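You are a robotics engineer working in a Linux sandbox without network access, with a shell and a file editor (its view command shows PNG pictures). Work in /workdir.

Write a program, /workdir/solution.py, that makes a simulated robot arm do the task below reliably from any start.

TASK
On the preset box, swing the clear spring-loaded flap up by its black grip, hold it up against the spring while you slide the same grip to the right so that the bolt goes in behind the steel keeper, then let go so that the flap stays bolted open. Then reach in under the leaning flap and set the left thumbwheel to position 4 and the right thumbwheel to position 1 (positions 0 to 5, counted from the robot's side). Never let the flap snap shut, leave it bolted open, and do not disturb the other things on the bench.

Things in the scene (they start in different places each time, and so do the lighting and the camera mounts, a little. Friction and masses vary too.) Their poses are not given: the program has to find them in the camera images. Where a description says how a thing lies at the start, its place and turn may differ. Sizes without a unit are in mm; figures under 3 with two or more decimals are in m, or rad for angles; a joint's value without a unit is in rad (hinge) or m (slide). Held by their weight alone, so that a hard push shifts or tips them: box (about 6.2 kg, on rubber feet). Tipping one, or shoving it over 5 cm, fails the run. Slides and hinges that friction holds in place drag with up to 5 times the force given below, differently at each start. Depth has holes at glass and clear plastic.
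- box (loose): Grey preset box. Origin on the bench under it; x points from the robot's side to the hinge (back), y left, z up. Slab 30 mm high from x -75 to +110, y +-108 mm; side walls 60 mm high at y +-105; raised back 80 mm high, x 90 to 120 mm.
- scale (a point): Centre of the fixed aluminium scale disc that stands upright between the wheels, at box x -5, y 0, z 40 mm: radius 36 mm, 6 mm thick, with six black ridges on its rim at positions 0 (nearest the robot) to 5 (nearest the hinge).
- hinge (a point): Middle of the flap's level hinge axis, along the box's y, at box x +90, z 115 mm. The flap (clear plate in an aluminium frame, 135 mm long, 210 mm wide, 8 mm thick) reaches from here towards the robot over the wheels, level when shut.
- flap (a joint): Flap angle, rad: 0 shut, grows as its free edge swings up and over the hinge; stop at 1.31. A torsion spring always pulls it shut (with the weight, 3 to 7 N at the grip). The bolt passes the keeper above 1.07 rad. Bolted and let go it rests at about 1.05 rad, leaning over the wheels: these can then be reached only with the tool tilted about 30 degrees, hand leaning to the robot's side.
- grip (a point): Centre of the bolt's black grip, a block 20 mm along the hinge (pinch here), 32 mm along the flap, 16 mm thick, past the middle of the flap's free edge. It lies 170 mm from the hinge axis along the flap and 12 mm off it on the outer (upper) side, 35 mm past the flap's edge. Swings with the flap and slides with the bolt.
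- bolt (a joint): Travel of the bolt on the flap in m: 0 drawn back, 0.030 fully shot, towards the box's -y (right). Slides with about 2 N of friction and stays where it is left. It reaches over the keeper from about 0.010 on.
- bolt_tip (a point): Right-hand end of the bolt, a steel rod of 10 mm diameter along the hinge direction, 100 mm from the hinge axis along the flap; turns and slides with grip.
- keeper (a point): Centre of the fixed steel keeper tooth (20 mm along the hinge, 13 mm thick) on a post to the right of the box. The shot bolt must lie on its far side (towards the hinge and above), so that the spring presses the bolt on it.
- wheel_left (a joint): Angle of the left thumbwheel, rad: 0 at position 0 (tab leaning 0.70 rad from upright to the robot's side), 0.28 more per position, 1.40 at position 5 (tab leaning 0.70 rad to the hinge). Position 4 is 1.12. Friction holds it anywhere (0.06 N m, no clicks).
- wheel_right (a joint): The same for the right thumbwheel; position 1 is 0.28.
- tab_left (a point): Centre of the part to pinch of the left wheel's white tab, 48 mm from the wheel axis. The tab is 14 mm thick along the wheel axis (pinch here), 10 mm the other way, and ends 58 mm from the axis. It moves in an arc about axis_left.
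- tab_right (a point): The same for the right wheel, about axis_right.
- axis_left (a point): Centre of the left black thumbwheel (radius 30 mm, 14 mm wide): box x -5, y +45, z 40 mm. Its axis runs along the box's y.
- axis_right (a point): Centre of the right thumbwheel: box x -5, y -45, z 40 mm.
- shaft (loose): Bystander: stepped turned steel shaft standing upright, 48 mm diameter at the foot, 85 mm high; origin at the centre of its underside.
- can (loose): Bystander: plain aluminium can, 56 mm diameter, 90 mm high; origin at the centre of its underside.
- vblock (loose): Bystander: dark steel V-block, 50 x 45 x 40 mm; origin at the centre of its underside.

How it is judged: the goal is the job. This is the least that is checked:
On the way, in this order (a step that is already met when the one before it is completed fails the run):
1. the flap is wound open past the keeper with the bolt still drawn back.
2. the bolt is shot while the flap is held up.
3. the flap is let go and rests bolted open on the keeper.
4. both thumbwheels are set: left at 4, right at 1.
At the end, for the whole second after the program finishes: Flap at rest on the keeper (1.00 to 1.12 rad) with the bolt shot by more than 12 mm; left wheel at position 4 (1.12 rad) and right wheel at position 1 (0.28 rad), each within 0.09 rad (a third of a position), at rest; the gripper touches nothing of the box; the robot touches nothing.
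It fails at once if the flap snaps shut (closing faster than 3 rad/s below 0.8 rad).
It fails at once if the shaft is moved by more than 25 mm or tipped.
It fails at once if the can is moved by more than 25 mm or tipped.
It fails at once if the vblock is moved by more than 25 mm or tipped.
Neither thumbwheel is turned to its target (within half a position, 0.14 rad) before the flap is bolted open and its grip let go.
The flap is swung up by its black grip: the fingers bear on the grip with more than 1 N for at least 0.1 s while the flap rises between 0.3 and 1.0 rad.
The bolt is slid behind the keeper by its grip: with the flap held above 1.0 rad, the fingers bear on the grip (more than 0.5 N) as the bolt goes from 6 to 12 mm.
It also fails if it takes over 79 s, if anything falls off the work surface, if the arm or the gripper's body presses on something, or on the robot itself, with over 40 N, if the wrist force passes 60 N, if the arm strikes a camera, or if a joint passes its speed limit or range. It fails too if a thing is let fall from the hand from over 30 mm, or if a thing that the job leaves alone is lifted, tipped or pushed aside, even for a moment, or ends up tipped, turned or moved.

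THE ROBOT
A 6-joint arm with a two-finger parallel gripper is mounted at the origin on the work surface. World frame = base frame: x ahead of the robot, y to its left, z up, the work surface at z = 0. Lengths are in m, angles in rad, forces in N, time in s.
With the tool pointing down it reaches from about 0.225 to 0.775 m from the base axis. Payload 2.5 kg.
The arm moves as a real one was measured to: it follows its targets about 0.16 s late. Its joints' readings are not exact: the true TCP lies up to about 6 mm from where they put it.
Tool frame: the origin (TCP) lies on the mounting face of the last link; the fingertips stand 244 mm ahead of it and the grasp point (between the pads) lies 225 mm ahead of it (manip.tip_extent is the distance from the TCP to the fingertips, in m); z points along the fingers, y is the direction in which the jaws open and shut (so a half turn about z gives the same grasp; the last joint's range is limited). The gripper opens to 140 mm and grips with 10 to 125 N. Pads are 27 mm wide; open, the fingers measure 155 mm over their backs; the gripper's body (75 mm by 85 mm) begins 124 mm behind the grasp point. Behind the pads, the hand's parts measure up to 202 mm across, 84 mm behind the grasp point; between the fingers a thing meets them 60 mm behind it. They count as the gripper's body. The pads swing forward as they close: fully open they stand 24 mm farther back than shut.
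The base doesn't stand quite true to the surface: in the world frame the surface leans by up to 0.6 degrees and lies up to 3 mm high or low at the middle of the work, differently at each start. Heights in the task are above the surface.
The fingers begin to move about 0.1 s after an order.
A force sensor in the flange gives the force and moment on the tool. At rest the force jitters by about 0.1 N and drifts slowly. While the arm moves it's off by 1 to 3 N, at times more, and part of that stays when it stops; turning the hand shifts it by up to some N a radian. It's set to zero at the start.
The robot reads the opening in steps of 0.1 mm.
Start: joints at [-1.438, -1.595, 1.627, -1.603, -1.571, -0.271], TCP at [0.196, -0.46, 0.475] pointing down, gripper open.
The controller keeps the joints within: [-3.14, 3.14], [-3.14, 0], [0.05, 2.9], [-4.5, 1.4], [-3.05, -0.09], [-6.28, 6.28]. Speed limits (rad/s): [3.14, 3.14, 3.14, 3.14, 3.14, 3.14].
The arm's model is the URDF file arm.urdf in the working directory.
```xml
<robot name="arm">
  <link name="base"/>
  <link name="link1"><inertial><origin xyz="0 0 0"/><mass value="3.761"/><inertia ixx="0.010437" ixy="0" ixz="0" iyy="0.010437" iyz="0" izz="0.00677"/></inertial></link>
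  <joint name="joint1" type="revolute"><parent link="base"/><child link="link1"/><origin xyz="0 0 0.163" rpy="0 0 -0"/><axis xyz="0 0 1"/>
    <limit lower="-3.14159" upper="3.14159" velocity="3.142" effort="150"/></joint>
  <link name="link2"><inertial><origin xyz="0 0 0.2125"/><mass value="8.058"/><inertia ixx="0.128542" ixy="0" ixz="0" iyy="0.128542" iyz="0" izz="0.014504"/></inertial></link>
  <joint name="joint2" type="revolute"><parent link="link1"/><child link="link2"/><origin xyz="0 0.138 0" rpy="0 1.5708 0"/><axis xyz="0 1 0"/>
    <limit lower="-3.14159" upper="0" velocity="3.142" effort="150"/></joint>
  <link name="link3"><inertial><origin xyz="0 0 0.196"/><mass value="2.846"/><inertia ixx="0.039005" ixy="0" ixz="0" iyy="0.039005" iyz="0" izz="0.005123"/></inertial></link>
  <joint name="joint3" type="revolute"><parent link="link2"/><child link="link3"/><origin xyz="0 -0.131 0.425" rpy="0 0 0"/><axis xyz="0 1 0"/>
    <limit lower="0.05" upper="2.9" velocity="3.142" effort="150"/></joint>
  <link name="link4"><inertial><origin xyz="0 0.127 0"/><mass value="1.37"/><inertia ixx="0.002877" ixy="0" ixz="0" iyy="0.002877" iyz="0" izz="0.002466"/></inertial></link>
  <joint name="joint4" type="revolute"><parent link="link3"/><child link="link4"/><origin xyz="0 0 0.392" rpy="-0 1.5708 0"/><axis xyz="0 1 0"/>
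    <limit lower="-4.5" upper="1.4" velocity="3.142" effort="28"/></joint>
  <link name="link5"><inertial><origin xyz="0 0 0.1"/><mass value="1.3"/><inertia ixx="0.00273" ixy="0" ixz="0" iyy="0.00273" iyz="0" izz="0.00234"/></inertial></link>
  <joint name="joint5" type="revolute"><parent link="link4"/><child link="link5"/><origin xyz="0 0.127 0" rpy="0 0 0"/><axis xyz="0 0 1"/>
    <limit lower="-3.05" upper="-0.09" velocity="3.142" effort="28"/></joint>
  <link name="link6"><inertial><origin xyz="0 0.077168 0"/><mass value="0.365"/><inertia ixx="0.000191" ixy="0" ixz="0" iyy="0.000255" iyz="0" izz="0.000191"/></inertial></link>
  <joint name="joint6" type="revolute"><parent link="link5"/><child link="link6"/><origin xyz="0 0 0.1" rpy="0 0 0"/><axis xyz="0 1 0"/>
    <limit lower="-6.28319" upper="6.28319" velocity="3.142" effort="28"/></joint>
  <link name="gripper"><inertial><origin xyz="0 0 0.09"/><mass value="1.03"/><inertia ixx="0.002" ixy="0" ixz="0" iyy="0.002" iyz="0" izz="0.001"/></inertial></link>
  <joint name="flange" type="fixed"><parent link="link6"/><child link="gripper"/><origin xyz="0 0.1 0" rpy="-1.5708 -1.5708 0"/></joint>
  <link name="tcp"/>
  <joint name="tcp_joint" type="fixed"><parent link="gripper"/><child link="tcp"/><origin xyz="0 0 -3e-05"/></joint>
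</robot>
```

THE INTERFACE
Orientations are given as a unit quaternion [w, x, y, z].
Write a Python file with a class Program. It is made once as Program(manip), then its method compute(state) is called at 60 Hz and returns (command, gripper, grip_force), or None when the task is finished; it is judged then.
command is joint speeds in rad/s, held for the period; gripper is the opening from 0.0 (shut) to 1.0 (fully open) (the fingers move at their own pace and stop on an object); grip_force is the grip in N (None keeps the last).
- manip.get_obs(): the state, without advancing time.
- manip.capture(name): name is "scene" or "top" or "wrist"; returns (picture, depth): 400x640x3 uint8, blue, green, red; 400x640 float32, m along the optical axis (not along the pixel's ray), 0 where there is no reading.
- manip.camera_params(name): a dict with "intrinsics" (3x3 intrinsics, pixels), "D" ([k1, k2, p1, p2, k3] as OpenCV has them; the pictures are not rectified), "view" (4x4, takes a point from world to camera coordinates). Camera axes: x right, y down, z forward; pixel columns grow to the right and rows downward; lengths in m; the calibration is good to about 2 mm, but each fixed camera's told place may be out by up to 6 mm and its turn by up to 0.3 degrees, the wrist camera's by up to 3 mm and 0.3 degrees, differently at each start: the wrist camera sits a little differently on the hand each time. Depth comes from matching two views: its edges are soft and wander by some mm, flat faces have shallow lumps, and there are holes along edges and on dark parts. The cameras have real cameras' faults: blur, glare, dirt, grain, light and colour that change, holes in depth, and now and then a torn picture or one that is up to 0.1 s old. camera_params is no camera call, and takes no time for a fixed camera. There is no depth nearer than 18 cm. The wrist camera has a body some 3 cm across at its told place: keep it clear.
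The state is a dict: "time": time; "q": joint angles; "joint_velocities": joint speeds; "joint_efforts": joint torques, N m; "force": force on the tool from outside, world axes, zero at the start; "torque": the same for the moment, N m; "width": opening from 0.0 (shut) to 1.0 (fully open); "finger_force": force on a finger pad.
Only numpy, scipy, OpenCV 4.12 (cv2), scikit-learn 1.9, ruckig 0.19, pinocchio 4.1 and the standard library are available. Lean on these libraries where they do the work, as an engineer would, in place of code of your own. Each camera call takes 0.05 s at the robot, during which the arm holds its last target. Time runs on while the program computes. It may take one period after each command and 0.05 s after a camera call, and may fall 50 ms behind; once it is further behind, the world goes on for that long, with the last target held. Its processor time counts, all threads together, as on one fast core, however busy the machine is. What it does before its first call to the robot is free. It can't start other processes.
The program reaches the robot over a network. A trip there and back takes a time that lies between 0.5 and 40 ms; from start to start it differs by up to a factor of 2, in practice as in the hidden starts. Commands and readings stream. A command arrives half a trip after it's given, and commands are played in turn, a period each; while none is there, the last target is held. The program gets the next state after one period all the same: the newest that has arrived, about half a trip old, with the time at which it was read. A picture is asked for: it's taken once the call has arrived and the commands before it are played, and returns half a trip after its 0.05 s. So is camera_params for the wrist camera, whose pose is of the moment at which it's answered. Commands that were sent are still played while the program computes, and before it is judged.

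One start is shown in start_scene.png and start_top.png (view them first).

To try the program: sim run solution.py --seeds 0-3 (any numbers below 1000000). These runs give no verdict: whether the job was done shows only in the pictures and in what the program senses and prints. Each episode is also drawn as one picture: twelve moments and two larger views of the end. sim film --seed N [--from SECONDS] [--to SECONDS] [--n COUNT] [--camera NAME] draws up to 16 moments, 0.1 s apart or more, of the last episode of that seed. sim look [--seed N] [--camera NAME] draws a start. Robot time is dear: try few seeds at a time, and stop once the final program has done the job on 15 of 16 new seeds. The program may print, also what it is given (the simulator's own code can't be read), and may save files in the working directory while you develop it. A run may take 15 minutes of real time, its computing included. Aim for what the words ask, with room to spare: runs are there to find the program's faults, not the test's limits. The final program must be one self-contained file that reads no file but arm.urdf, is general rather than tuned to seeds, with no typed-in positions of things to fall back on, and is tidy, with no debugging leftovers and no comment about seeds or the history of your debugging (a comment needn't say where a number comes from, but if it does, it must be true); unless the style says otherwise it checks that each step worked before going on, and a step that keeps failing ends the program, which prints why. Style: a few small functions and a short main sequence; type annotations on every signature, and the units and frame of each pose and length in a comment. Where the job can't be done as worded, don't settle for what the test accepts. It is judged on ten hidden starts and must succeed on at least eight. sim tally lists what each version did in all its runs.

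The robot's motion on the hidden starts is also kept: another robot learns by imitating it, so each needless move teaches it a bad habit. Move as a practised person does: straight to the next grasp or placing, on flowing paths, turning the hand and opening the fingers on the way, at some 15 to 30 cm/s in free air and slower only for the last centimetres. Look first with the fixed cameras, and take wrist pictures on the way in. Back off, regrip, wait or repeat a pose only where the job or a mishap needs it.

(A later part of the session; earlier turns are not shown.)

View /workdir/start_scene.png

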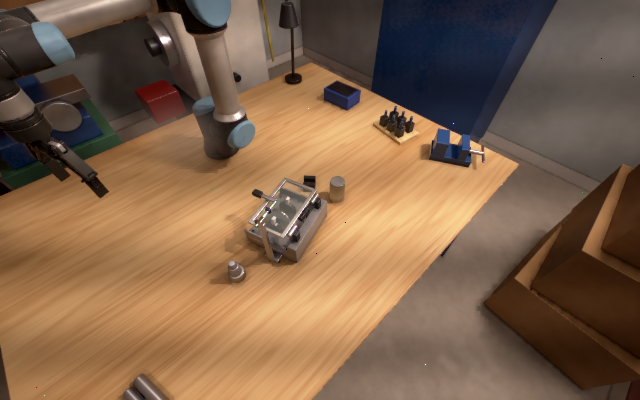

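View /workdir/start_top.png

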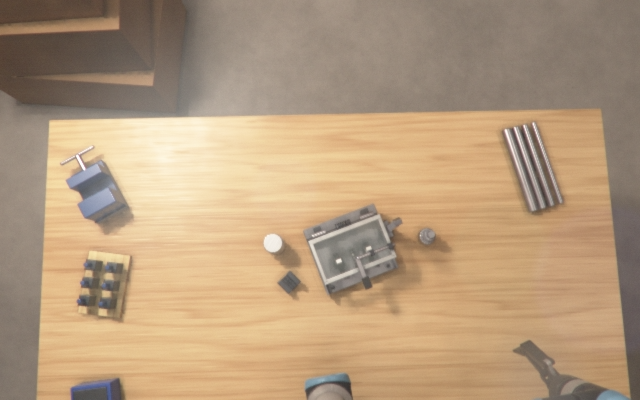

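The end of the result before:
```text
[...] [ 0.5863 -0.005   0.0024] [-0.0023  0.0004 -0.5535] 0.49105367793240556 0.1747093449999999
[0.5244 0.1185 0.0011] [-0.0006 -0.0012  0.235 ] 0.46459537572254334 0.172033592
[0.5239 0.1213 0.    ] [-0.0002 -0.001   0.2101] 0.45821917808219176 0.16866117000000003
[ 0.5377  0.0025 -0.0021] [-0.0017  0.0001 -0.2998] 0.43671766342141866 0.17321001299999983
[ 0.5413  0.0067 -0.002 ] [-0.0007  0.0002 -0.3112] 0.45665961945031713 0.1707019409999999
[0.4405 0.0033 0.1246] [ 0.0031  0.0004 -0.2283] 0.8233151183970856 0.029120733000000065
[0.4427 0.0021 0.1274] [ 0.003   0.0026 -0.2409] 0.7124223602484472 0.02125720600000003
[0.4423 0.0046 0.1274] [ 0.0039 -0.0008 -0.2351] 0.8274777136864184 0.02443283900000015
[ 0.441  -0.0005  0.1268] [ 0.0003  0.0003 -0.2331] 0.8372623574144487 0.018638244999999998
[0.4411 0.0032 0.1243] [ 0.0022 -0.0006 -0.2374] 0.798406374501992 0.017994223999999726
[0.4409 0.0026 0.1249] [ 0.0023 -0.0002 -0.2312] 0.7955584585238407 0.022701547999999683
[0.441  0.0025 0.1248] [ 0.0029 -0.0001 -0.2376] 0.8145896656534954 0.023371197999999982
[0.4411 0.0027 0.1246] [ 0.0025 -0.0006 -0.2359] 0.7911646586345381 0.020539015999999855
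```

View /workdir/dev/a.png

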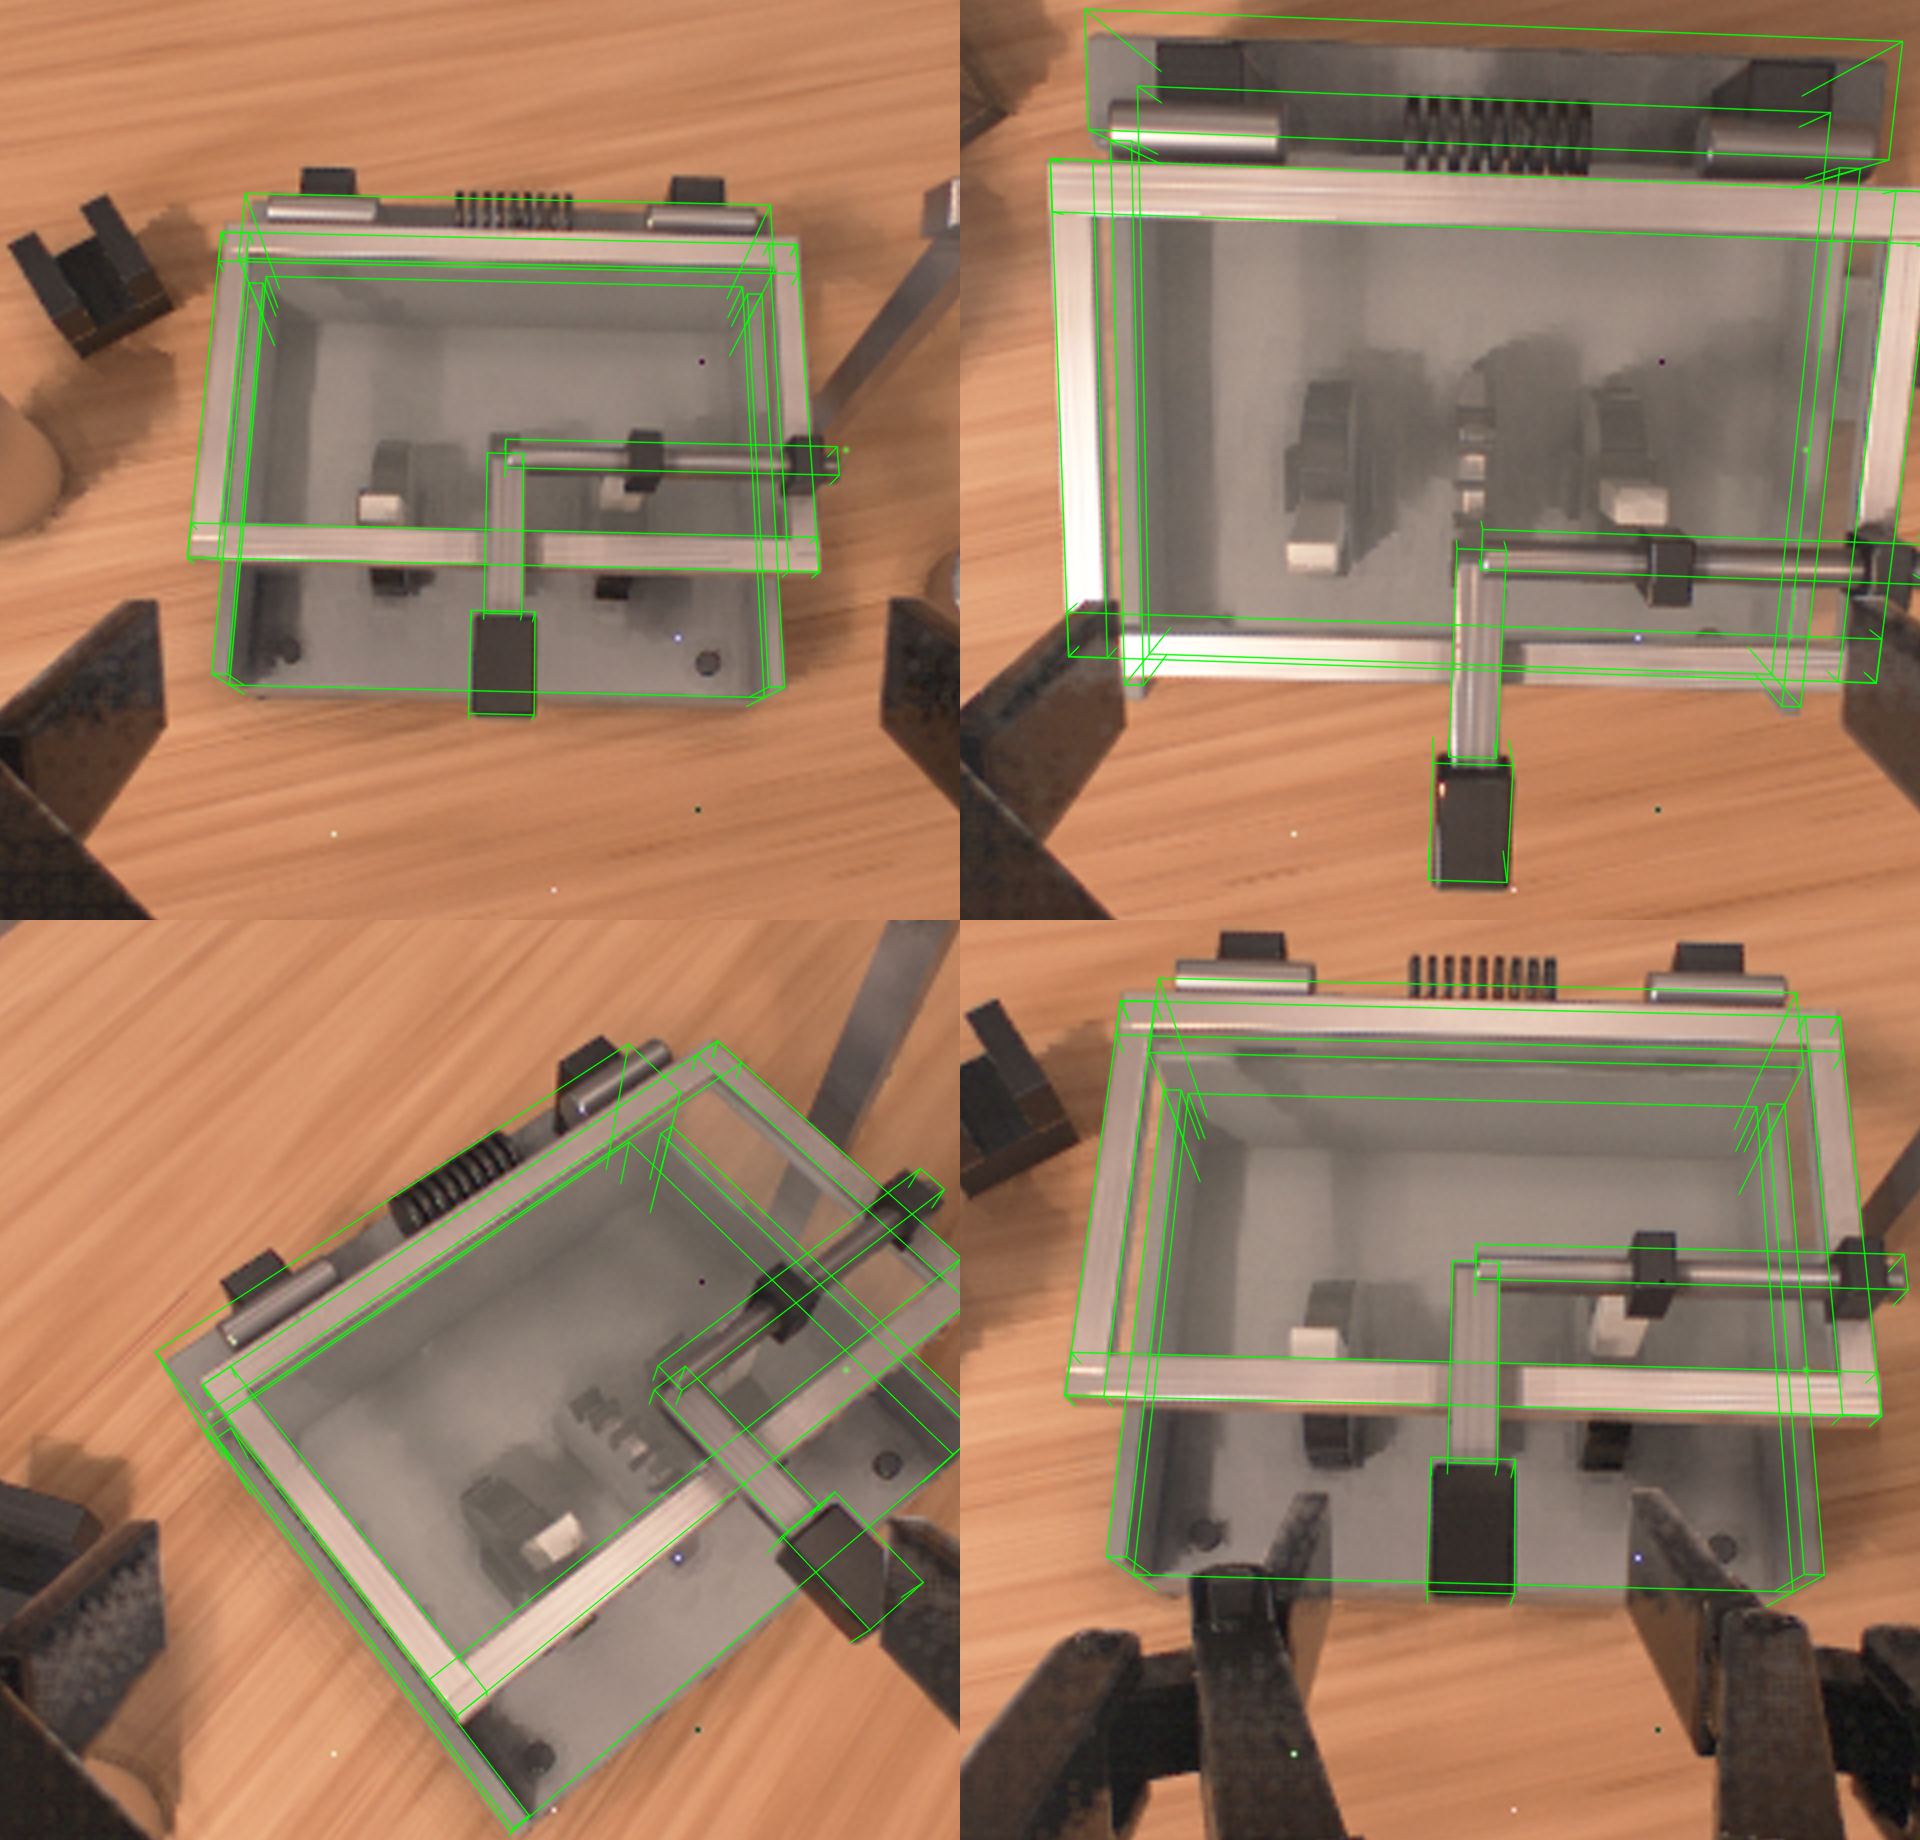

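```bash
cd /workdir; cat > dev/wrap.py <<'E'

import pickle as _pk, time as _tm, inspect as _ins
np.set_printoptions(precision=4,suppress=True,linewidth=200)
_Base=Program
class _M:
    def __init__(s,m,p): s.m,s.p=m,p
    def __getattr__(s,n): return getattr(s.m,n)
    def capture(s,n):
        r=s.m.capture(n); s.p.raw.append((n,r)); return r
_Shot=Shot
_shots=[]
_init=Shot.__init__
def _i(s,*a,**k):
    _init(s,*a,**k); _shots.append((dict(picture=s.picture,depth=s.depth,intrinsics=s.intrinsics,camera=s.camera.homogeneous),_P[0].state,_P[0].seen.homogeneous if hasattr(_P[0],'seen') else None))
Shot.__init__=_i
_P=[]
class Program(_Base):
    def __init__(s,m):
        s.log=[];_P[:]=[s];_shots.clear();super().__init__(m)
    def compute(s,st):
        r=super().compute(st)
        if r is not None:
            g=s.steps;names=[]
            while g is not None and hasattr(g,'gi_code'): names.append(g.gi_code.co_name);g=g.gi_yieldfrom
            h=s.box.inverse()*s.flange(st['q'])
            s.log.append(dict(st,tag=getattr(s,'tag','/'.join(names[1:])),point=s.point.copy(),give=np.copy(s.give),at=h.translation+.225*h.rotation[:,2],f=s.box.rotation.T@st['force'],qc=s.q.copy(),cmd=r))
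        if r is None:
            s.save()
        return r
    def save(s):
        q=s.log[0]['joint_velocities'] if s.log else 0
        fn='/workdir/dev/logs/%d.pkl'%_tm.time_ns();_pk.dump((s.log,_shots),open(fn,'wb'));print('LOG',fn)
E
mkdir -p dev/logs; cat > dev/run.sh <<'E'
cat solution.py dev/wrap.py > devrun.py; sim run devrun.py --seeds $1 | tee -a dev/out.txt
E
cat > dev/show.py <<'E'
import sys,glob,pickle,numpy as np,cv2
np.set_printoptions(precision=1,suppress=True,linewidth=200,floatmode='fixed')
f=sys.argv[1] if len(sys.argv)>1 and sys.argv[1]!='-' else sorted(glob.glob('dev/logs/*'))[-1]
L,S=pickle.load(open(f,'rb'));n=int(sys.argv[2]) if len(sys.argv)>2 else 6
for l in L[::n]: print('%.2f'%l['time'],l['tag'],l['point']*1e3,l['at']*1e3,'F',l['f'],'w %.1f ff %.1f'%(l['width']*140,l['finger_force']),l['give']*1e3)
I=[cv2.resize(s[0]['picture'][40:340,160:520],None,fx=1.75,fy=1.75,interpolation=cv2.INTER_CUBIC) for s in S[1:]]
while len(I)%3: I.append(I[0]*0)
cv2.imwrite('dev/a.png',np.vstack([np.hstack(I[i:i+3]) for i in range(0,len(I),3)]))
E
sh dev/run.sh 0; python dev/show.py
```

View /workdir/dev/a.png

```text
seed 0: ran (17.48 s, 0.22 s of it while the program computed)
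  peaks (forces smoothed over 0.04 s; joint_speed as a share of its limit): {'wrist_N': 38.52, 'joint_speed': 0.48}
  printed:
    top [ 0.5292 -0.0099  0.0054] [ 0.0006  0.0012 -0.2545] 0.44398584905660377
    wrist [-7.1378 -7.1523 -9.8627] [ 0.0031 -0.0002 -0.2329] 0.8116760828625236
    wrist [-1.4665 -1.6668  2.5399] [ 0.0026 -0.     -0.2314] 0.80134428678118
    wrist [ 0.0691 -0.1126 -0.0923] [ 0.0023 -0.0003 -0.2365] 0.8053352559480894
    LOG /workdir/dev/logs/1799217885209803812.pkl
seed 0 drawn, picture: /workdir/pics/film_9_0.png
1 run
0.00 approach [-209.0 -519.0  244.7] [-209.0 -519.0  244.7] F [0.0 0.0 0.0] w 140.0 ff 0.0 [0.0 0.0 0.0]
0.32 approach [-209.0 -517.7  244.8] [-209.0 -519.0  244.7] F [-0.0 -0.2  0.0] w 140.0 ff 0.0 [0.0 0.0 0.0]
0.42 approach [-208.5 -510.9  244.9] [-209.0 -518.4  244.7] F [-0.2 -0.7 -0.4] w 119.8 ff 0.0 [0.0 0.0 0.0]
0.52 approach [-207.5 -497.2  245.2] [-208.8 -514.8  244.7] F [-0.0 -1.1 -0.9] w 94.7 ff 0.0 [0.0 0.0 0.0]
0.62 approach [-206.0 -476.5  245.6] [-208.1 -505.7  244.9] F [-0.4 -1.3 -0.5] w 69.7 ff 0.0 [0.0 0.0 0.0]
0.72 approach [-203.9 -449.3  246.0] [-206.9 -490.0  245.3] F [-0.6 -1.4 -0.7] w 50.3 ff 0.0 [0.0 0.0 0.0]
0.82 approach [-201.6 -419.6  246.3] [-205.1 -467.7  245.9] F [-1.3 -1.3  0.3] w 50.0 ff 0.0 [0.0 0.0 0.0]
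0.92 approach [-199.1 -389.7  246.4] [-202.9 -440.7  246.5] F [-0.3 -1.0 -1.3] w 50.0 ff 0.0 [0.0 0.0 0.0]
1.02 approach [-196.4 -359.8  246.4] [-200.5 -411.6  246.9] F [-0.0 -0.2 -0.6] w 50.0 ff 0.0 [0.0 0.0 0.0]
1.12 approach [-193.6 -329.9  246.0] [-198.0 -381.9  247.1] F [-2.0  0.1 -0.7] w 50.0 ff 0.0 [0.0 0.0 0.0]
1.22 approach [-190.6 -300.1  245.4] [-195.3 -352.0  247.0] F [-0.5  0.2 -1.6] w 50.0 ff 0.0 [0.0 0.0 0.0]
1.32 approach [-187.3 -270.3  244.5] [-192.5 -322.1  246.6] F [-3.0 -0.6 -1.8] w 50.0 ff 0.0 [0.0 0.0 0.0]
1.42 approach [-183.8 -240.5  243.2] [-189.4 -292.3  245.8] F [-2.9 -0.7 -2.1] w 50.0 ff 0.0 [0.0 0.0 0.0]
1.52 approach [-179.9 -210.8  241.4] [-186.1 -262.5  244.7] F [-2.7 -0.1 -1.4] w 50.0 ff 0.0 [0.0 0.0 0.0]
1.62 approach [-175.6 -181.2  239.0] [-182.4 -232.8  243.2] F [-3.3 -0.9 -1.0] w 50.0 ff 0.0 [0.0 0.0 0.0]
1.72 approach [-170.8 -151.8  235.8] [-178.2 -203.2  241.1] F [-3.1 -0.1 -2.4] w 50.0 ff 0.0 [0.0 0.0 0.0]
1.82 approach [-165.3 -122.6  231.6] [-173.6 -173.9  238.3] F [-3.8 -1.6 -3.1] w 50.0 ff 0.0 [0.0 0.0 0.0]
1.92 approach [-158.8  -93.9  226.0] [-168.3 -144.9  234.7] F [-3.0 -1.9 -2.2] w 50.0 ff 0.0 [0.0 0.0 0.0]
2.02 approach [-151.0  -66.2  218.5] [-162.4 -116.4  229.9] F [-4.3 -2.5 -2.5] w 50.0 ff 0.0 [0.0 0.0 0.0]
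2.12 approach [-142.5  -43.4  209.3] [-155.5  -88.6  223.5] F [-5.0 -3.0 -2.2] w 50.0 ff 0.0 [0.0 0.0 0.0]
2.22 approach [-134.7  -28.1  200.3] [-147.7  -63.1  215.5] F [-5.2 -3.4 -3.3] w 50.0 ff 0.0 [0.0 0.0 0.0]
2.32 approach [-128.9  -19.5  193.1] [-140.0  -42.6  206.8] F [-4.4 -1.7 -2.6] w 50.0 ff 0.0 [0.0 0.0 0.0]
2.42 approach [-124.2  -14.1  187.2] [-133.4  -28.5  198.7] F [-3.9 -2.3 -3.6] w 50.0 ff 0.0 [0.0 0.0 0.0]
2.52 approach [-119.4   -9.8  181.0] [-127.9  -19.7  191.9] F [-4.2 -3.0 -3.4] w 50.0 ff 0.0 [0.0 0.0 0.0]
2.62 approach [-114.4   -6.3  174.3] [-122.9  -13.7  185.7] F [-4.0 -2.7 -3.3] w 50.0 ff 0.0 [0.0 0.0 0.0]
2.77 approach [-109.2   -3.8  167.4] [-114.0   -5.6  177.5] F [-3.6 -2.4 -4.5] w 50.0 ff 0.0 [0.0 0.0 0.0]
2.88 approach [-104.0   -2.1  160.3] [-107.7    0.3  176.6] F [-3.7 -2.7 -2.7] w 50.0 ff 0.0 [0.0 0.0 0.0]
2.98 approach [-98.7  -1.0 153.1] [-103.6    1.6  170.1] F [-4.2 -2.6 -3.1] w 50.0 ff 0.0 [0.0 0.0 0.0]
3.08 approach [-93.5  -0.3 145.8] [-100.2    1.0  161.2] F [-4.0 -2.5 -3.1] w 50.0 ff 0.0 [0.0 0.0 0.0]
3.17 approach [-88.2  -0.1 138.5] [-96.1   0.4 152.6] F [-4.6 -3.1 -3.5] w 50.0 ff 0.0 [0.0 0.0 0.0]
3.27 approach [-83.2  -0.0 131.5] [-91.5   0.2 144.6] F [-4.5 -2.7 -2.8] w 50.0 ff 0.0 [0.0 0.0 0.0]
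3.38 approach [-80.4  -0.0 127.5] [-86.7   0.0 137.1] F [-4.4 -3.5 -3.6] w 50.0 ff 0.0 [0.0 0.0 0.0]
3.48 approach [-80.0   0.0 127.0] [-82.9   0.0 131.1] F [-4.3 -2.6 -3.4] w 50.0 ff 0.0 [0.0 0.0 0.0]
3.58 settle [-80.0   0.0 127.0] [-81.0  -0.0 128.2] F [-4.5 -2.8 -3.7] w 50.0 ff 0.0 [0.0 0.0 0.0]
3.67 settle [-80.0   0.0 127.0] [-80.3   0.0 127.3] F [-4.4 -2.7 -3.7] w 50.0 ff 0.0 [0.0 0.0 0.0]
3.77 settle [-80.0   0.0 127.0] [-80.1   0.0 127.1] F [-4.4 -3.0 -3.6] w 50.0 ff 0.0 [0.0 0.0 0.0]
3.88 settle [-80.0   0.0 127.0] [-80.0   0.0 127.0] F [-4.3 -3.1 -3.6] w 50.0 ff 0.0 [0.0 0.0 0.0]
4.03 settle [-80.0   0.0 127.0] [-79.4   0.7 125.9] F [-4.6 -2.8 -3.4] w 50.0 ff 0.0 [0.0 0.0 0.0]
4.13 settle [-80.0   0.0 127.0] [-79.2   1.0 125.5] F [-3.9 -3.5 -3.3] w 50.0 ff 0.0 [0.0 0.0 0.0]
4.23 settle [-80.0   0.0 127.0] [-79.4   0.7 126.0] F [-3.8 -2.9 -3.4] w 50.0 ff 0.0 [0.0 0.0 0.0]
4.33 settle [-80.0   0.0 127.0] [-79.7   0.4 126.5] F [-4.2 -2.8 -3.8] w 50.0 ff 0.0 [0.0 0.0 0.0]
4.43 close [-80.0   0.0 127.0] [-79.9   0.1 126.8] F [-4.3 -2.6 -3.9] w 50.0 ff 0.0 [0.0 0.0 0.0]
4.53 close [-80.0   0.0 127.0] [-79.9   0.1 126.9] F [-4.2 -2.8 -4.1] w 33.9 ff 0.0 [0.0 0.0 0.0]
4.63 close [-80.0   0.0 127.0] [-80.0   0.4 126.9] F [-7.2  0.8 -1.6] w 19.1 ff 23.0 [0.0 0.0 0.0]
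4.73 close [-80.0   0.0 127.0] [-80.0   0.4 127.0] F [-6.4  0.5 -2.3] w 19.1 ff 22.9 [0.0 0.0 0.0]
4.83 close [-80.0   0.0 127.0] [-80.0   0.4 127.0] F [-6.4  0.5 -2.3] w 19.1 ff 22.9 [0.0 0.0 0.0]
4.93 close [-80.0   0.0 127.0] [-80.0   0.4 127.0] F [-6.3  0.8 -2.4] w 19.1 ff 22.9 [0.0 0.0 0.0]
5.03 close [-80.0   0.0 127.0] [-80.0   0.4 127.0] F [-6.3  0.6 -2.5] w 19.1 ff 22.9 [0.0 0.0 0.0]
5.13 close [-80.0   0.0 127.0] [-80.0   0.4 127.0] F [-6.4  0.4 -2.4] w 19.1 ff 22.9 [0.0 0.0 0.0]
5.23 close [-80.0   0.0 127.0] [-80.0   0.4 127.0] F [-6.2  0.5 -2.2] w 19.1 ff 22.9 [0.0 0.0 0.0]
5.33 close [-80.0   0.0 127.0] [-80.0   0.4 127.0] F [-6.3  0.5 -2.2] w 19.1 ff 22.9 [0.0 0.0 0.0]
5.49 swing [-79.9   0.0 127.8] [-80.1   0.3 127.0] F [-6.0  0.5 -2.2] w 19.1 ff 22.8 [0.0 0.0 0.0]
5.59 swing [-79.4   0.0 133.5] [-80.1   0.2 127.3] F [-4.5  0.1 -5.1] w 19.1 ff 22.5 [0.0 0.0 0.0]
5.69 swing [-77.7   0.0 145.4] [-80.0   0.2 129.8] F [  2.5  -0.8 -10.1] w 19.1 ff 21.7 [0.0 0.0 0.0]
5.79 swing [-74.4   0.0 159.9] [-79.1   0.2 137.2] F [-0.7 -1.5 -9.9] w 19.1 ff 21.9 [0.0 0.0 0.0]
5.89 swing [-69.8   0.0 174.2] [-76.9   0.1 148.9] F [-4.5 -2.6 -9.2] w 19.1 ff 22.1 [0.0 0.0 0.0]
5.99 swing [-64.0   0.0 188.0] [-73.2   0.1 162.6] F [-5.2 -1.1 -9.3] w 19.1 ff 22.1 [0.0 0.0 0.0]
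6.09 swing [-57.0   0.0 201.3] [-68.4   0.1 176.5] F [ -5.5  -2.2 -10.1] w 19.1 ff 22.1 [0.0 0.0 0.0]
6.19 swing [-48.8   0.0 213.8] [-62.3   0.0 190.0] F [-6.5 -3.9 -9.2] w 19.1 ff 22.1 [0.0 0.0 0.0]
6.29 swing [-39.6   0.0 225.7] [-55.1  -0.0 203.1] F [-9.0 -4.1 -7.9] w 19.1 ff 22.3 [0.0 0.0 0.0]
6.39 swing [-29.4   0.0 236.6] [-46.7  -0.1 215.5] F [-10.4  -4.4  -7.3] w 19.1 ff 22.5 [0.0 0.0 0.0]
6.49 swing [-18.2   0.0 246.6] [-37.3  -0.1 227.2] F [-12.7  -4.5  -6.3] w 19.1 ff 22.8 [0.0 0.0 0.0]
6.59 swing [ -6.2   0.0 255.7] [-26.9  -0.1 238.0] F [-13.5  -4.9  -4.6] w 19.1 ff 23.1 [0.0 0.0 0.0]
6.69 swing [  6.5   0.0 263.6] [-15.5  -0.2 248.0] F [-13.1  -4.5  -2.6] w 19.1 ff 23.4 [0.0 0.0 0.0]
6.79 swing [ 19.6   0.0 270.2] [ -3.3  -0.2 257.0] F [-15.2  -5.7  -1.3] w 19.1 ff 23.8 [0.0 0.0 0.0]
6.89 swing [ 29.9   0.0 274.5] [  9.5  -0.3 264.8] F [-15.0  -5.9   1.8] w 19.1 ff 24.2 [0.0 0.0 0.0]
6.99 swing [ 34.3   0.0 276.1] [ 21.4  -0.3 270.8] F [-14.2  -5.7   1.5] w 19.1 ff 24.6 [0.0 0.0 0.0]
7.09 swing [ 34.7   0.0 276.2] [ 29.4  -0.3 274.2] F [-14.9  -5.4   2.4] w 19.1 ff 24.8 [0.0 0.0 0.0]
7.19 w [ 34.7   0.0 276.2] [ 32.9  -0.3 275.7] F [-14.0  -5.4   2.4] w 19.1 ff 24.9 [0.0 0.0 0.0]
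7.29 w [ 34.7   0.0 276.2] [ 34.0  -0.3 276.2] F [-14.7  -5.7   1.9] w 19.1 ff 24.9 [0.0 0.0 0.0]
7.39 w [ 34.7   0.0 276.2] [ 34.4  -0.3 276.3] F [-14.2  -6.2   2.0] w 19.1 ff 24.9 [0.0 0.0 0.0]
7.49 w [ 34.7   0.0 276.2] [ 34.5  -0.3 276.3] F [-14.3  -6.2   1.8] w 19.1 ff 25.0 [0.0 0.0 0.0]
7.66 slide [ 34.7  -0.8 276.2] [ 34.5  -0.3 276.3] F [-14.2  -5.8   1.7] w 19.1 ff 25.0 [0.0 0.0 0.0]
7.76 slide [ 34.7  -5.4 276.2] [ 34.5  -0.6 276.3] F [-13.8  -3.2   1.5] w 19.1 ff 24.9 [0.0 0.0 0.0]
7.86 slide [ 34.7 -11.4 276.2] [ 34.4  -1.9 276.3] F [-12.9   5.2   1.8] w 19.1 ff 24.9 [0.0 0.0 0.0]
7.96 slide [ 34.7 -17.4 276.2] [ 34.4  -6.4 276.3] F [-14.0   4.8   1.5] w 19.1 ff 24.9 [0.0 0.0 0.0]
8.06 slide [ 34.7 -23.4 276.2] [ 34.5 -12.0 276.3] F [-13.2   5.4   1.2] w 19.1 ff 24.8 [0.0 0.0 0.0]
8.16 slide [ 34.7 -28.1 276.2] [ 34.5 -17.9 276.3] F [-13.6   4.7   1.3] w 19.1 ff 24.8 [0.0 0.0 0.0]
8.26 slide [ 34.7 -29.0 276.2] [ 34.5 -23.3 276.3] F [-13.1   4.4   1.6] w 19.1 ff 24.8 [0.0 0.0 0.0]
8.36 w [ 34.7 -29.0 276.2] [ 34.5 -26.4 276.3] F [-13.4   3.6   1.6] w 19.1 ff 24.8 [0.0 0.0 0.0]
8.46 w [ 34.7 -29.0 276.2] [ 34.5 -27.5 276.3] F [-13.5   4.6   1.7] w 19.1 ff 24.8 [0.0 0.0 0.0]
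8.56 w [ 34.7 -29.0 276.2] [ 34.5 -27.9 276.3] F [-13.3   4.8   1.8] w 19.1 ff 24.8 [0.0 0.0 0.0]
8.66 w [ 34.7 -29.0 276.2] [ 34.5 -27.9 276.3] F [-13.5   4.5   1.3] w 19.1 ff 24.8 [0.0 0.0 0.0]
8.76 lower [ 34.3 -29.0 276.1] [ 34.5 -28.0 276.3] F [-13.4   4.8   1.6] w 19.1 ff 24.8 [0.0 0.0 0.0]
8.86 lower [ 32.5 -29.0 275.4] [ 34.3 -28.0 276.2] F [-12.9   4.5   1.1] w 19.1 ff 24.8 [0.0 0.0 0.0]
8.96 lower [ 30.6 -29.0 274.7] [ 33.3 -28.0 275.8] F [-11.3   4.0   0.2] w 19.1 ff 24.6 [0.0 0.0 0.0]
9.06 lower [ 28.7 -29.0 274.0] [ 31.7 -28.0 275.2] F [-9.6  4.0 -1.9] w 19.1 ff 24.3 [0.0 0.0 0.0]
9.16 lower [ 26.8 -29.0 273.3] [ 29.9 -28.0 274.5] F [-7.6  4.6 -3.0] w 19.1 ff 24.1 [0.0 0.0 0.0]
9.26 lower [ 25.0 -29.0 272.5] [ 28.1 -28.0 273.7] F [-7.4  4.2 -3.4] w 19.1 ff 23.9 [0.0 0.0 0.0]
9.36 lower [ 23.1 -29.0 271.8] [ 26.4 -28.0 273.1] F [ 4.0  5.0 -6.7] w 19.1 ff 23.0 [0.0 0.0 0.0]
9.46 lower [ 21.3 -29.0 271.0] [ 25.0 -28.1 272.7] F [16.4  4.0 -8.8] w 19.1 ff 22.1 [0.0 0.0 0.0]
9.56 lower [ 19.5 -29.0 270.2] [ 23.7 -28.2 272.6] F [21.4  3.4 -5.9] w 19.1 ff 22.1 [0.0 0.0 0.0]
9.66 lower [ 17.7 -29.0 269.3] [ 22.2 -28.3 272.6] F [22.9  2.9 -1.6] w 19.1 ff 22.4 [0.0 0.0 0.0]
9.76 lower [ 15.9 -29.0 268.5] [ 20.8 -28.2 272.6] F [24.2  3.7  3.6] w 19.1 ff 22.7 [0.0 0.0 0.0]
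9.86 lower [ 14.1 -29.0 267.6] [ 19.3 -28.2 272.6] F [24.8  4.4  8.3] w 19.1 ff 23.1 [0.0 0.0 0.0]
9.96 lower [ 12.8 -29.0 266.9] [ 17.9 -28.2 272.6] F [26.1  4.1 12.0] w 19.1 ff 23.4 [0.0 0.0 0.0]
10.06 w [ 12.8 -29.0 266.9] [ 16.6 -28.2 272.6] F [27.5  5.6 15.8] w 19.1 ff 23.7 [0.0 0.0 0.0]
10.16 w [ 12.8 -29.0 266.9] [ 16.0 -28.2 272.5] F [27.4  5.6 17.2] w 19.1 ff 23.8 [0.0 0.0 0.0]
10.26 w [ 12.8 -29.0 266.9] [ 15.8 -28.2 272.6] F [27.4  5.3 17.4] w 19.1 ff 23.8 [0.0 0.0 0.0]
10.36 w [ 12.8 -29.0 266.9] [ 15.8 -28.2 272.6] F [27.9  5.0 17.6] w 19.1 ff 23.8 [0.0 0.0 0.0]
10.53 open [ 12.8 -29.0 266.9] [ 15.8 -28.2 272.6] F [27.7  5.2 17.5] w 19.1 ff 23.8 [0.0 0.0 0.0]
10.62 open [ 12.8 -29.0 266.9] [ 14.8 -28.4 271.1] F [-3.7 -2.7 -4.9] w 23.2 ff 0.0 [0.0 0.0 0.0]
10.72 open [ 12.8 -29.0 266.9] [ 12.8 -29.0 267.0] F [-4.1 -3.1 -3.1] w 44.4 ff 0.0 [0.0 0.0 0.0]
10.82 open [ 12.8 -29.0 266.9] [ 12.8 -29.0 266.9] F [-4.0 -2.9 -2.8] w 45.0 ff 0.0 [0.0 0.0 0.0]
10.93 open [ 12.8 -29.0 266.9] [ 12.8 -29.0 266.9] F [-4.2 -2.7 -3.0] w 45.0 ff 0.0 [0.0 0.0 0.0]
11.03 open [ 12.8 -29.0 266.9] [ 12.8 -29.0 266.9] F [-4.2 -2.6 -2.7] w 45.0 ff 0.0 [0.0 0.0 0.0]
11.12 open [ 12.8 -29.0 266.9] [ 12.8 -29.0 266.9] F [-3.9 -2.8 -2.9] w 45.0 ff 0.0 [0.0 0.0 0.0]
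11.22 open [ 12.8 -29.0 266.9] [ 12.8 -29.0 266.9] F [-3.8 -2.8 -2.7] w 45.0 ff 0.0 [0.0 0.0 0.0]
11.38 in [ 12.7 -29.0 266.9] [ 12.8 -29.0 266.9] F [-4.2 -2.9 -2.9] w 45.0 ff 0.0 [0.0 0.0 0.0]
11.48 in [ 10.3 -29.0 265.7] [ 12.7 -29.0 266.9] F [-4.0 -2.7 -3.0] w 45.0 ff 0.0 [0.0 0.0 0.0]
11.58 in [  2.2 -28.4 261.4] [ 11.6 -29.0 266.3] F [-3.4 -2.7 -2.9] w 45.0 ff 0.0 [0.0 0.0 0.0]
11.68 in [-11.2 -25.8 253.4] [  7.0 -28.8 263.9] F [-2.8 -3.4 -2.0] w 45.0 ff 0.0 [0.0 0.0 0.0]
11.78 in [-26.2 -19.7 242.4] [ -2.7 -27.3 258.5] F [-2.4 -3.6 -2.7] w 45.0 ff 0.0 [0.0 0.0 0.0]
11.88 in [-39.1 -10.6 230.1] [-15.8 -23.4 249.8] F [-3.8 -4.3 -3.0] w 45.0 ff 0.0 [0.0 0.0 0.0]
11.98 in [-48.8   0.6 216.7] [-29.2 -16.5 238.9] F [-3.8 -3.8 -2.7] w 45.0 ff 0.0 [0.0 0.0 0.0]
12.08 in [-55.1  12.9 202.3] [-40.6  -7.0 226.5] F [-4.2 -3.0 -2.7] w 45.0 ff 0.0 [0.0 0.0 0.0]
12.18 in [-57.4  25.2 186.8] [-49.1   4.3 212.8] F [-4.2 -2.9 -2.9] w 45.0 ff 0.0 [0.0 0.0 0.0]
12.28 in [-55.3  35.9 170.1] [-54.1  16.2 198.2] F [-4.5 -3.0 -3.2] w 45.0 ff 0.0 [0.0 0.0 0.0]
12.38 in [-49.3  42.6 154.4] [-55.0  27.7 182.4] F [-5.4 -2.7 -3.4] w 45.0 ff 0.0 [0.0 0.0 0.0]
12.48 in [-43.3  44.7 143.9] [-52.1  36.7 166.4] F [-4.3 -1.7 -2.8] w 45.0 ff 0.0 [0.0 0.0 0.0]
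12.58 in [-40.3  45.0 139.4] [-47.1  41.9 152.8] F [-3.7 -1.9 -3.9] w 45.0 ff 0.0 [0.0 0.0 0.0]
12.68 in [-39.9  45.0 138.8] [-43.0  44.1 144.1] F [-4.1 -3.2 -4.0] w 45.0 ff 0.0 [0.0 0.0 0.0]
12.78 in [-39.9  45.0 138.8] [-40.9  44.7 140.3] F [-4.0 -2.4 -3.2] w 45.0 ff 0.0 [0.0 0.0 0.0]
12.88 in [-39.9  45.0 138.8] [-40.2  44.9 139.2] F [-4.0 -2.7 -2.9] w 45.0 ff 0.0 [0.0 0.0 0.0]
12.98 in [-39.9  45.0 138.8] [-40.0  45.0 139.0] F [-4.0 -3.1 -2.8] w 45.0 ff 0.0 [0.0 0.0 0.0]
13.08 in [-39.9  45.0 138.8] [-39.9  45.0 138.9] F [-3.8 -3.0 -2.7] w 45.0 ff 0.0 [0.0 0.0 0.0]
13.18 in [-39.9  45.0 138.8] [-39.9  45.0 138.8] F [-3.9 -2.9 -2.9] w 45.0 ff 0.0 [0.0 0.0 0.0]
13.34 in [-39.4  45.0 138.2] [-39.9  45.0 138.9] F [-4.0 -2.9 -2.8] w 45.0 ff 0.0 [0.0 0.0 0.0]
13.44 in [-36.2  45.0 133.8] [-39.6  45.0 138.5] F [-4.7 -2.7 -2.8] w 45.0 ff 0.0 [0.0 0.0 0.0]
13.54 in [-31.1  45.0 126.5] [-37.9  45.0 136.4] F [-4.9 -2.4 -2.7] w 45.0 ff 0.0 [0.0 0.0 0.0]
13.64 in [-26.7  45.0 120.5] [-34.2  45.0 131.3] F [-4.5 -3.6 -3.6] w 45.0 ff 0.0 [0.0 0.0 0.0]
13.74 in [-25.4  45.0 118.5] [-29.9  45.0 125.1] F [-3.8 -2.8 -3.2] w 45.0 ff 0.0 [0.0 0.0 0.0]
13.84 in [-25.3  45.0 118.5] [-27.1  45.0 120.7] F [-4.2 -3.1 -3.3] w 45.0 ff 0.0 [0.0 0.0 0.0]
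13.94 in [-25.3  45.0 118.5] [-25.9  45.0 119.1] F [-5.1 -2.8 -3.1] w 45.0 ff 0.0 [0.0 0.0 0.0]
14.04 in [-25.3  45.0 118.5] [-25.5  45.0 118.7] F [-4.9 -2.4 -3.0] w 45.0 ff 0.0 [0.0 0.0 0.0]
14.14 in [-25.3  45.0 118.5] [-25.4  45.0 118.5] F [-4.7 -2.5 -3.3] w 45.0 ff 0.0 [0.0 0.0 0.0]
14.24 in [-25.3  45.0 118.5] [-25.3  45.0 118.5] F [-4.7 -2.5 -2.7] w 45.0 ff 0.0 [0.0 0.0 0.0]
14.40 in [-25.3  44.9 118.5] [-25.3  45.0 118.5] F [-4.6 -2.6 -3.1] w 45.0 ff 0.0 [0.0 0.0 0.0]
14.50 in [-25.3  42.2 118.5] [-25.3  45.0 118.5] F [-4.9 -2.2 -2.8] w 45.0 ff 0.0 [0.0 0.0 0.0]
14.60 in [-25.3  34.1 118.5] [-25.3  43.7 118.5] F [-4.4 -2.0 -3.1] w 45.0 ff 0.0 [0.0 0.0 0.0]
14.70 in [-25.3  24.1 118.5] [-25.4  38.9 118.4] F [-4.2 -2.2 -3.6] w 45.0 ff 0.0 [0.0 0.0 0.0]
14.80 in [-25.3  14.1 118.5] [-25.3  30.8 118.5] F [-4.1 -2.7 -2.9] w 45.0 ff 0.0 [0.0 0.0 0.0]
14.90 in [-25.3   4.1 118.5] [-25.3  21.4 118.5] F [-4.5 -3.0 -3.6] w 45.0 ff 0.0 [0.0 0.0 0.0]
15.00 in [-25.3  -5.9 118.5] [-25.3  11.5 118.5] F [-4.5 -2.9 -3.7] w 45.0 ff 0.0 [0.0 0.0 0.0]
15.10 in [-25.3 -15.9 118.5] [-25.3   1.6 118.5] F [-4.5 -1.9 -2.8] w 45.0 ff 0.0 [0.0 0.0 0.0]
15.20 in [-25.3 -25.9 118.5] [-25.3  -8.4 118.5] F [-3.9 -3.1 -3.0] w 45.0 ff 0.0 [0.0 0.0 0.0]
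15.30 in [-25.3 -35.8 118.5] [-25.3 -18.4 118.5] F [-4.1 -3.0 -3.5] w 45.0 ff 0.0 [0.0 0.0 0.0]
15.40 in [-25.3 -43.0 118.5] [-25.2 -28.4 118.5] F [-4.2 -2.9 -3.2] w 45.0 ff 0.0 [0.0 0.0 0.0]
15.50 in [-25.3 -45.0 118.5] [-25.3 -37.1 118.5] F [-3.9 -3.6 -3.0] w 45.0 ff 0.0 [0.0 0.0 0.0]
15.60 in [-25.3 -45.0 118.5] [-25.3 -42.3 118.5] F [-3.6 -3.6 -3.1] w 45.0 ff 0.0 [0.0 0.0 0.0]
15.70 in [-25.3 -45.0 118.5] [-25.3 -44.3 118.5] F [-3.7 -2.3 -3.1] w 45.0 ff 0.0 [0.0 0.0 0.0]
15.80 in [-25.3 -45.0 118.5] [-25.3 -44.8 118.5] F [-3.8 -2.1 -3.6] w 45.0 ff 0.0 [0.0 0.0 0.0]
15.90 in [-25.3 -45.0 118.5] [-25.3 -45.0 118.5] F [-3.8 -2.2 -3.5] w 45.0 ff 0.0 [0.0 0.0 0.0]
16.00 in [-25.3 -45.0 118.5] [-25.3 -45.0 118.5] F [-3.7 -2.1 -3.4] w 45.0 ff 0.0 [0.0 0.0 0.0]
```

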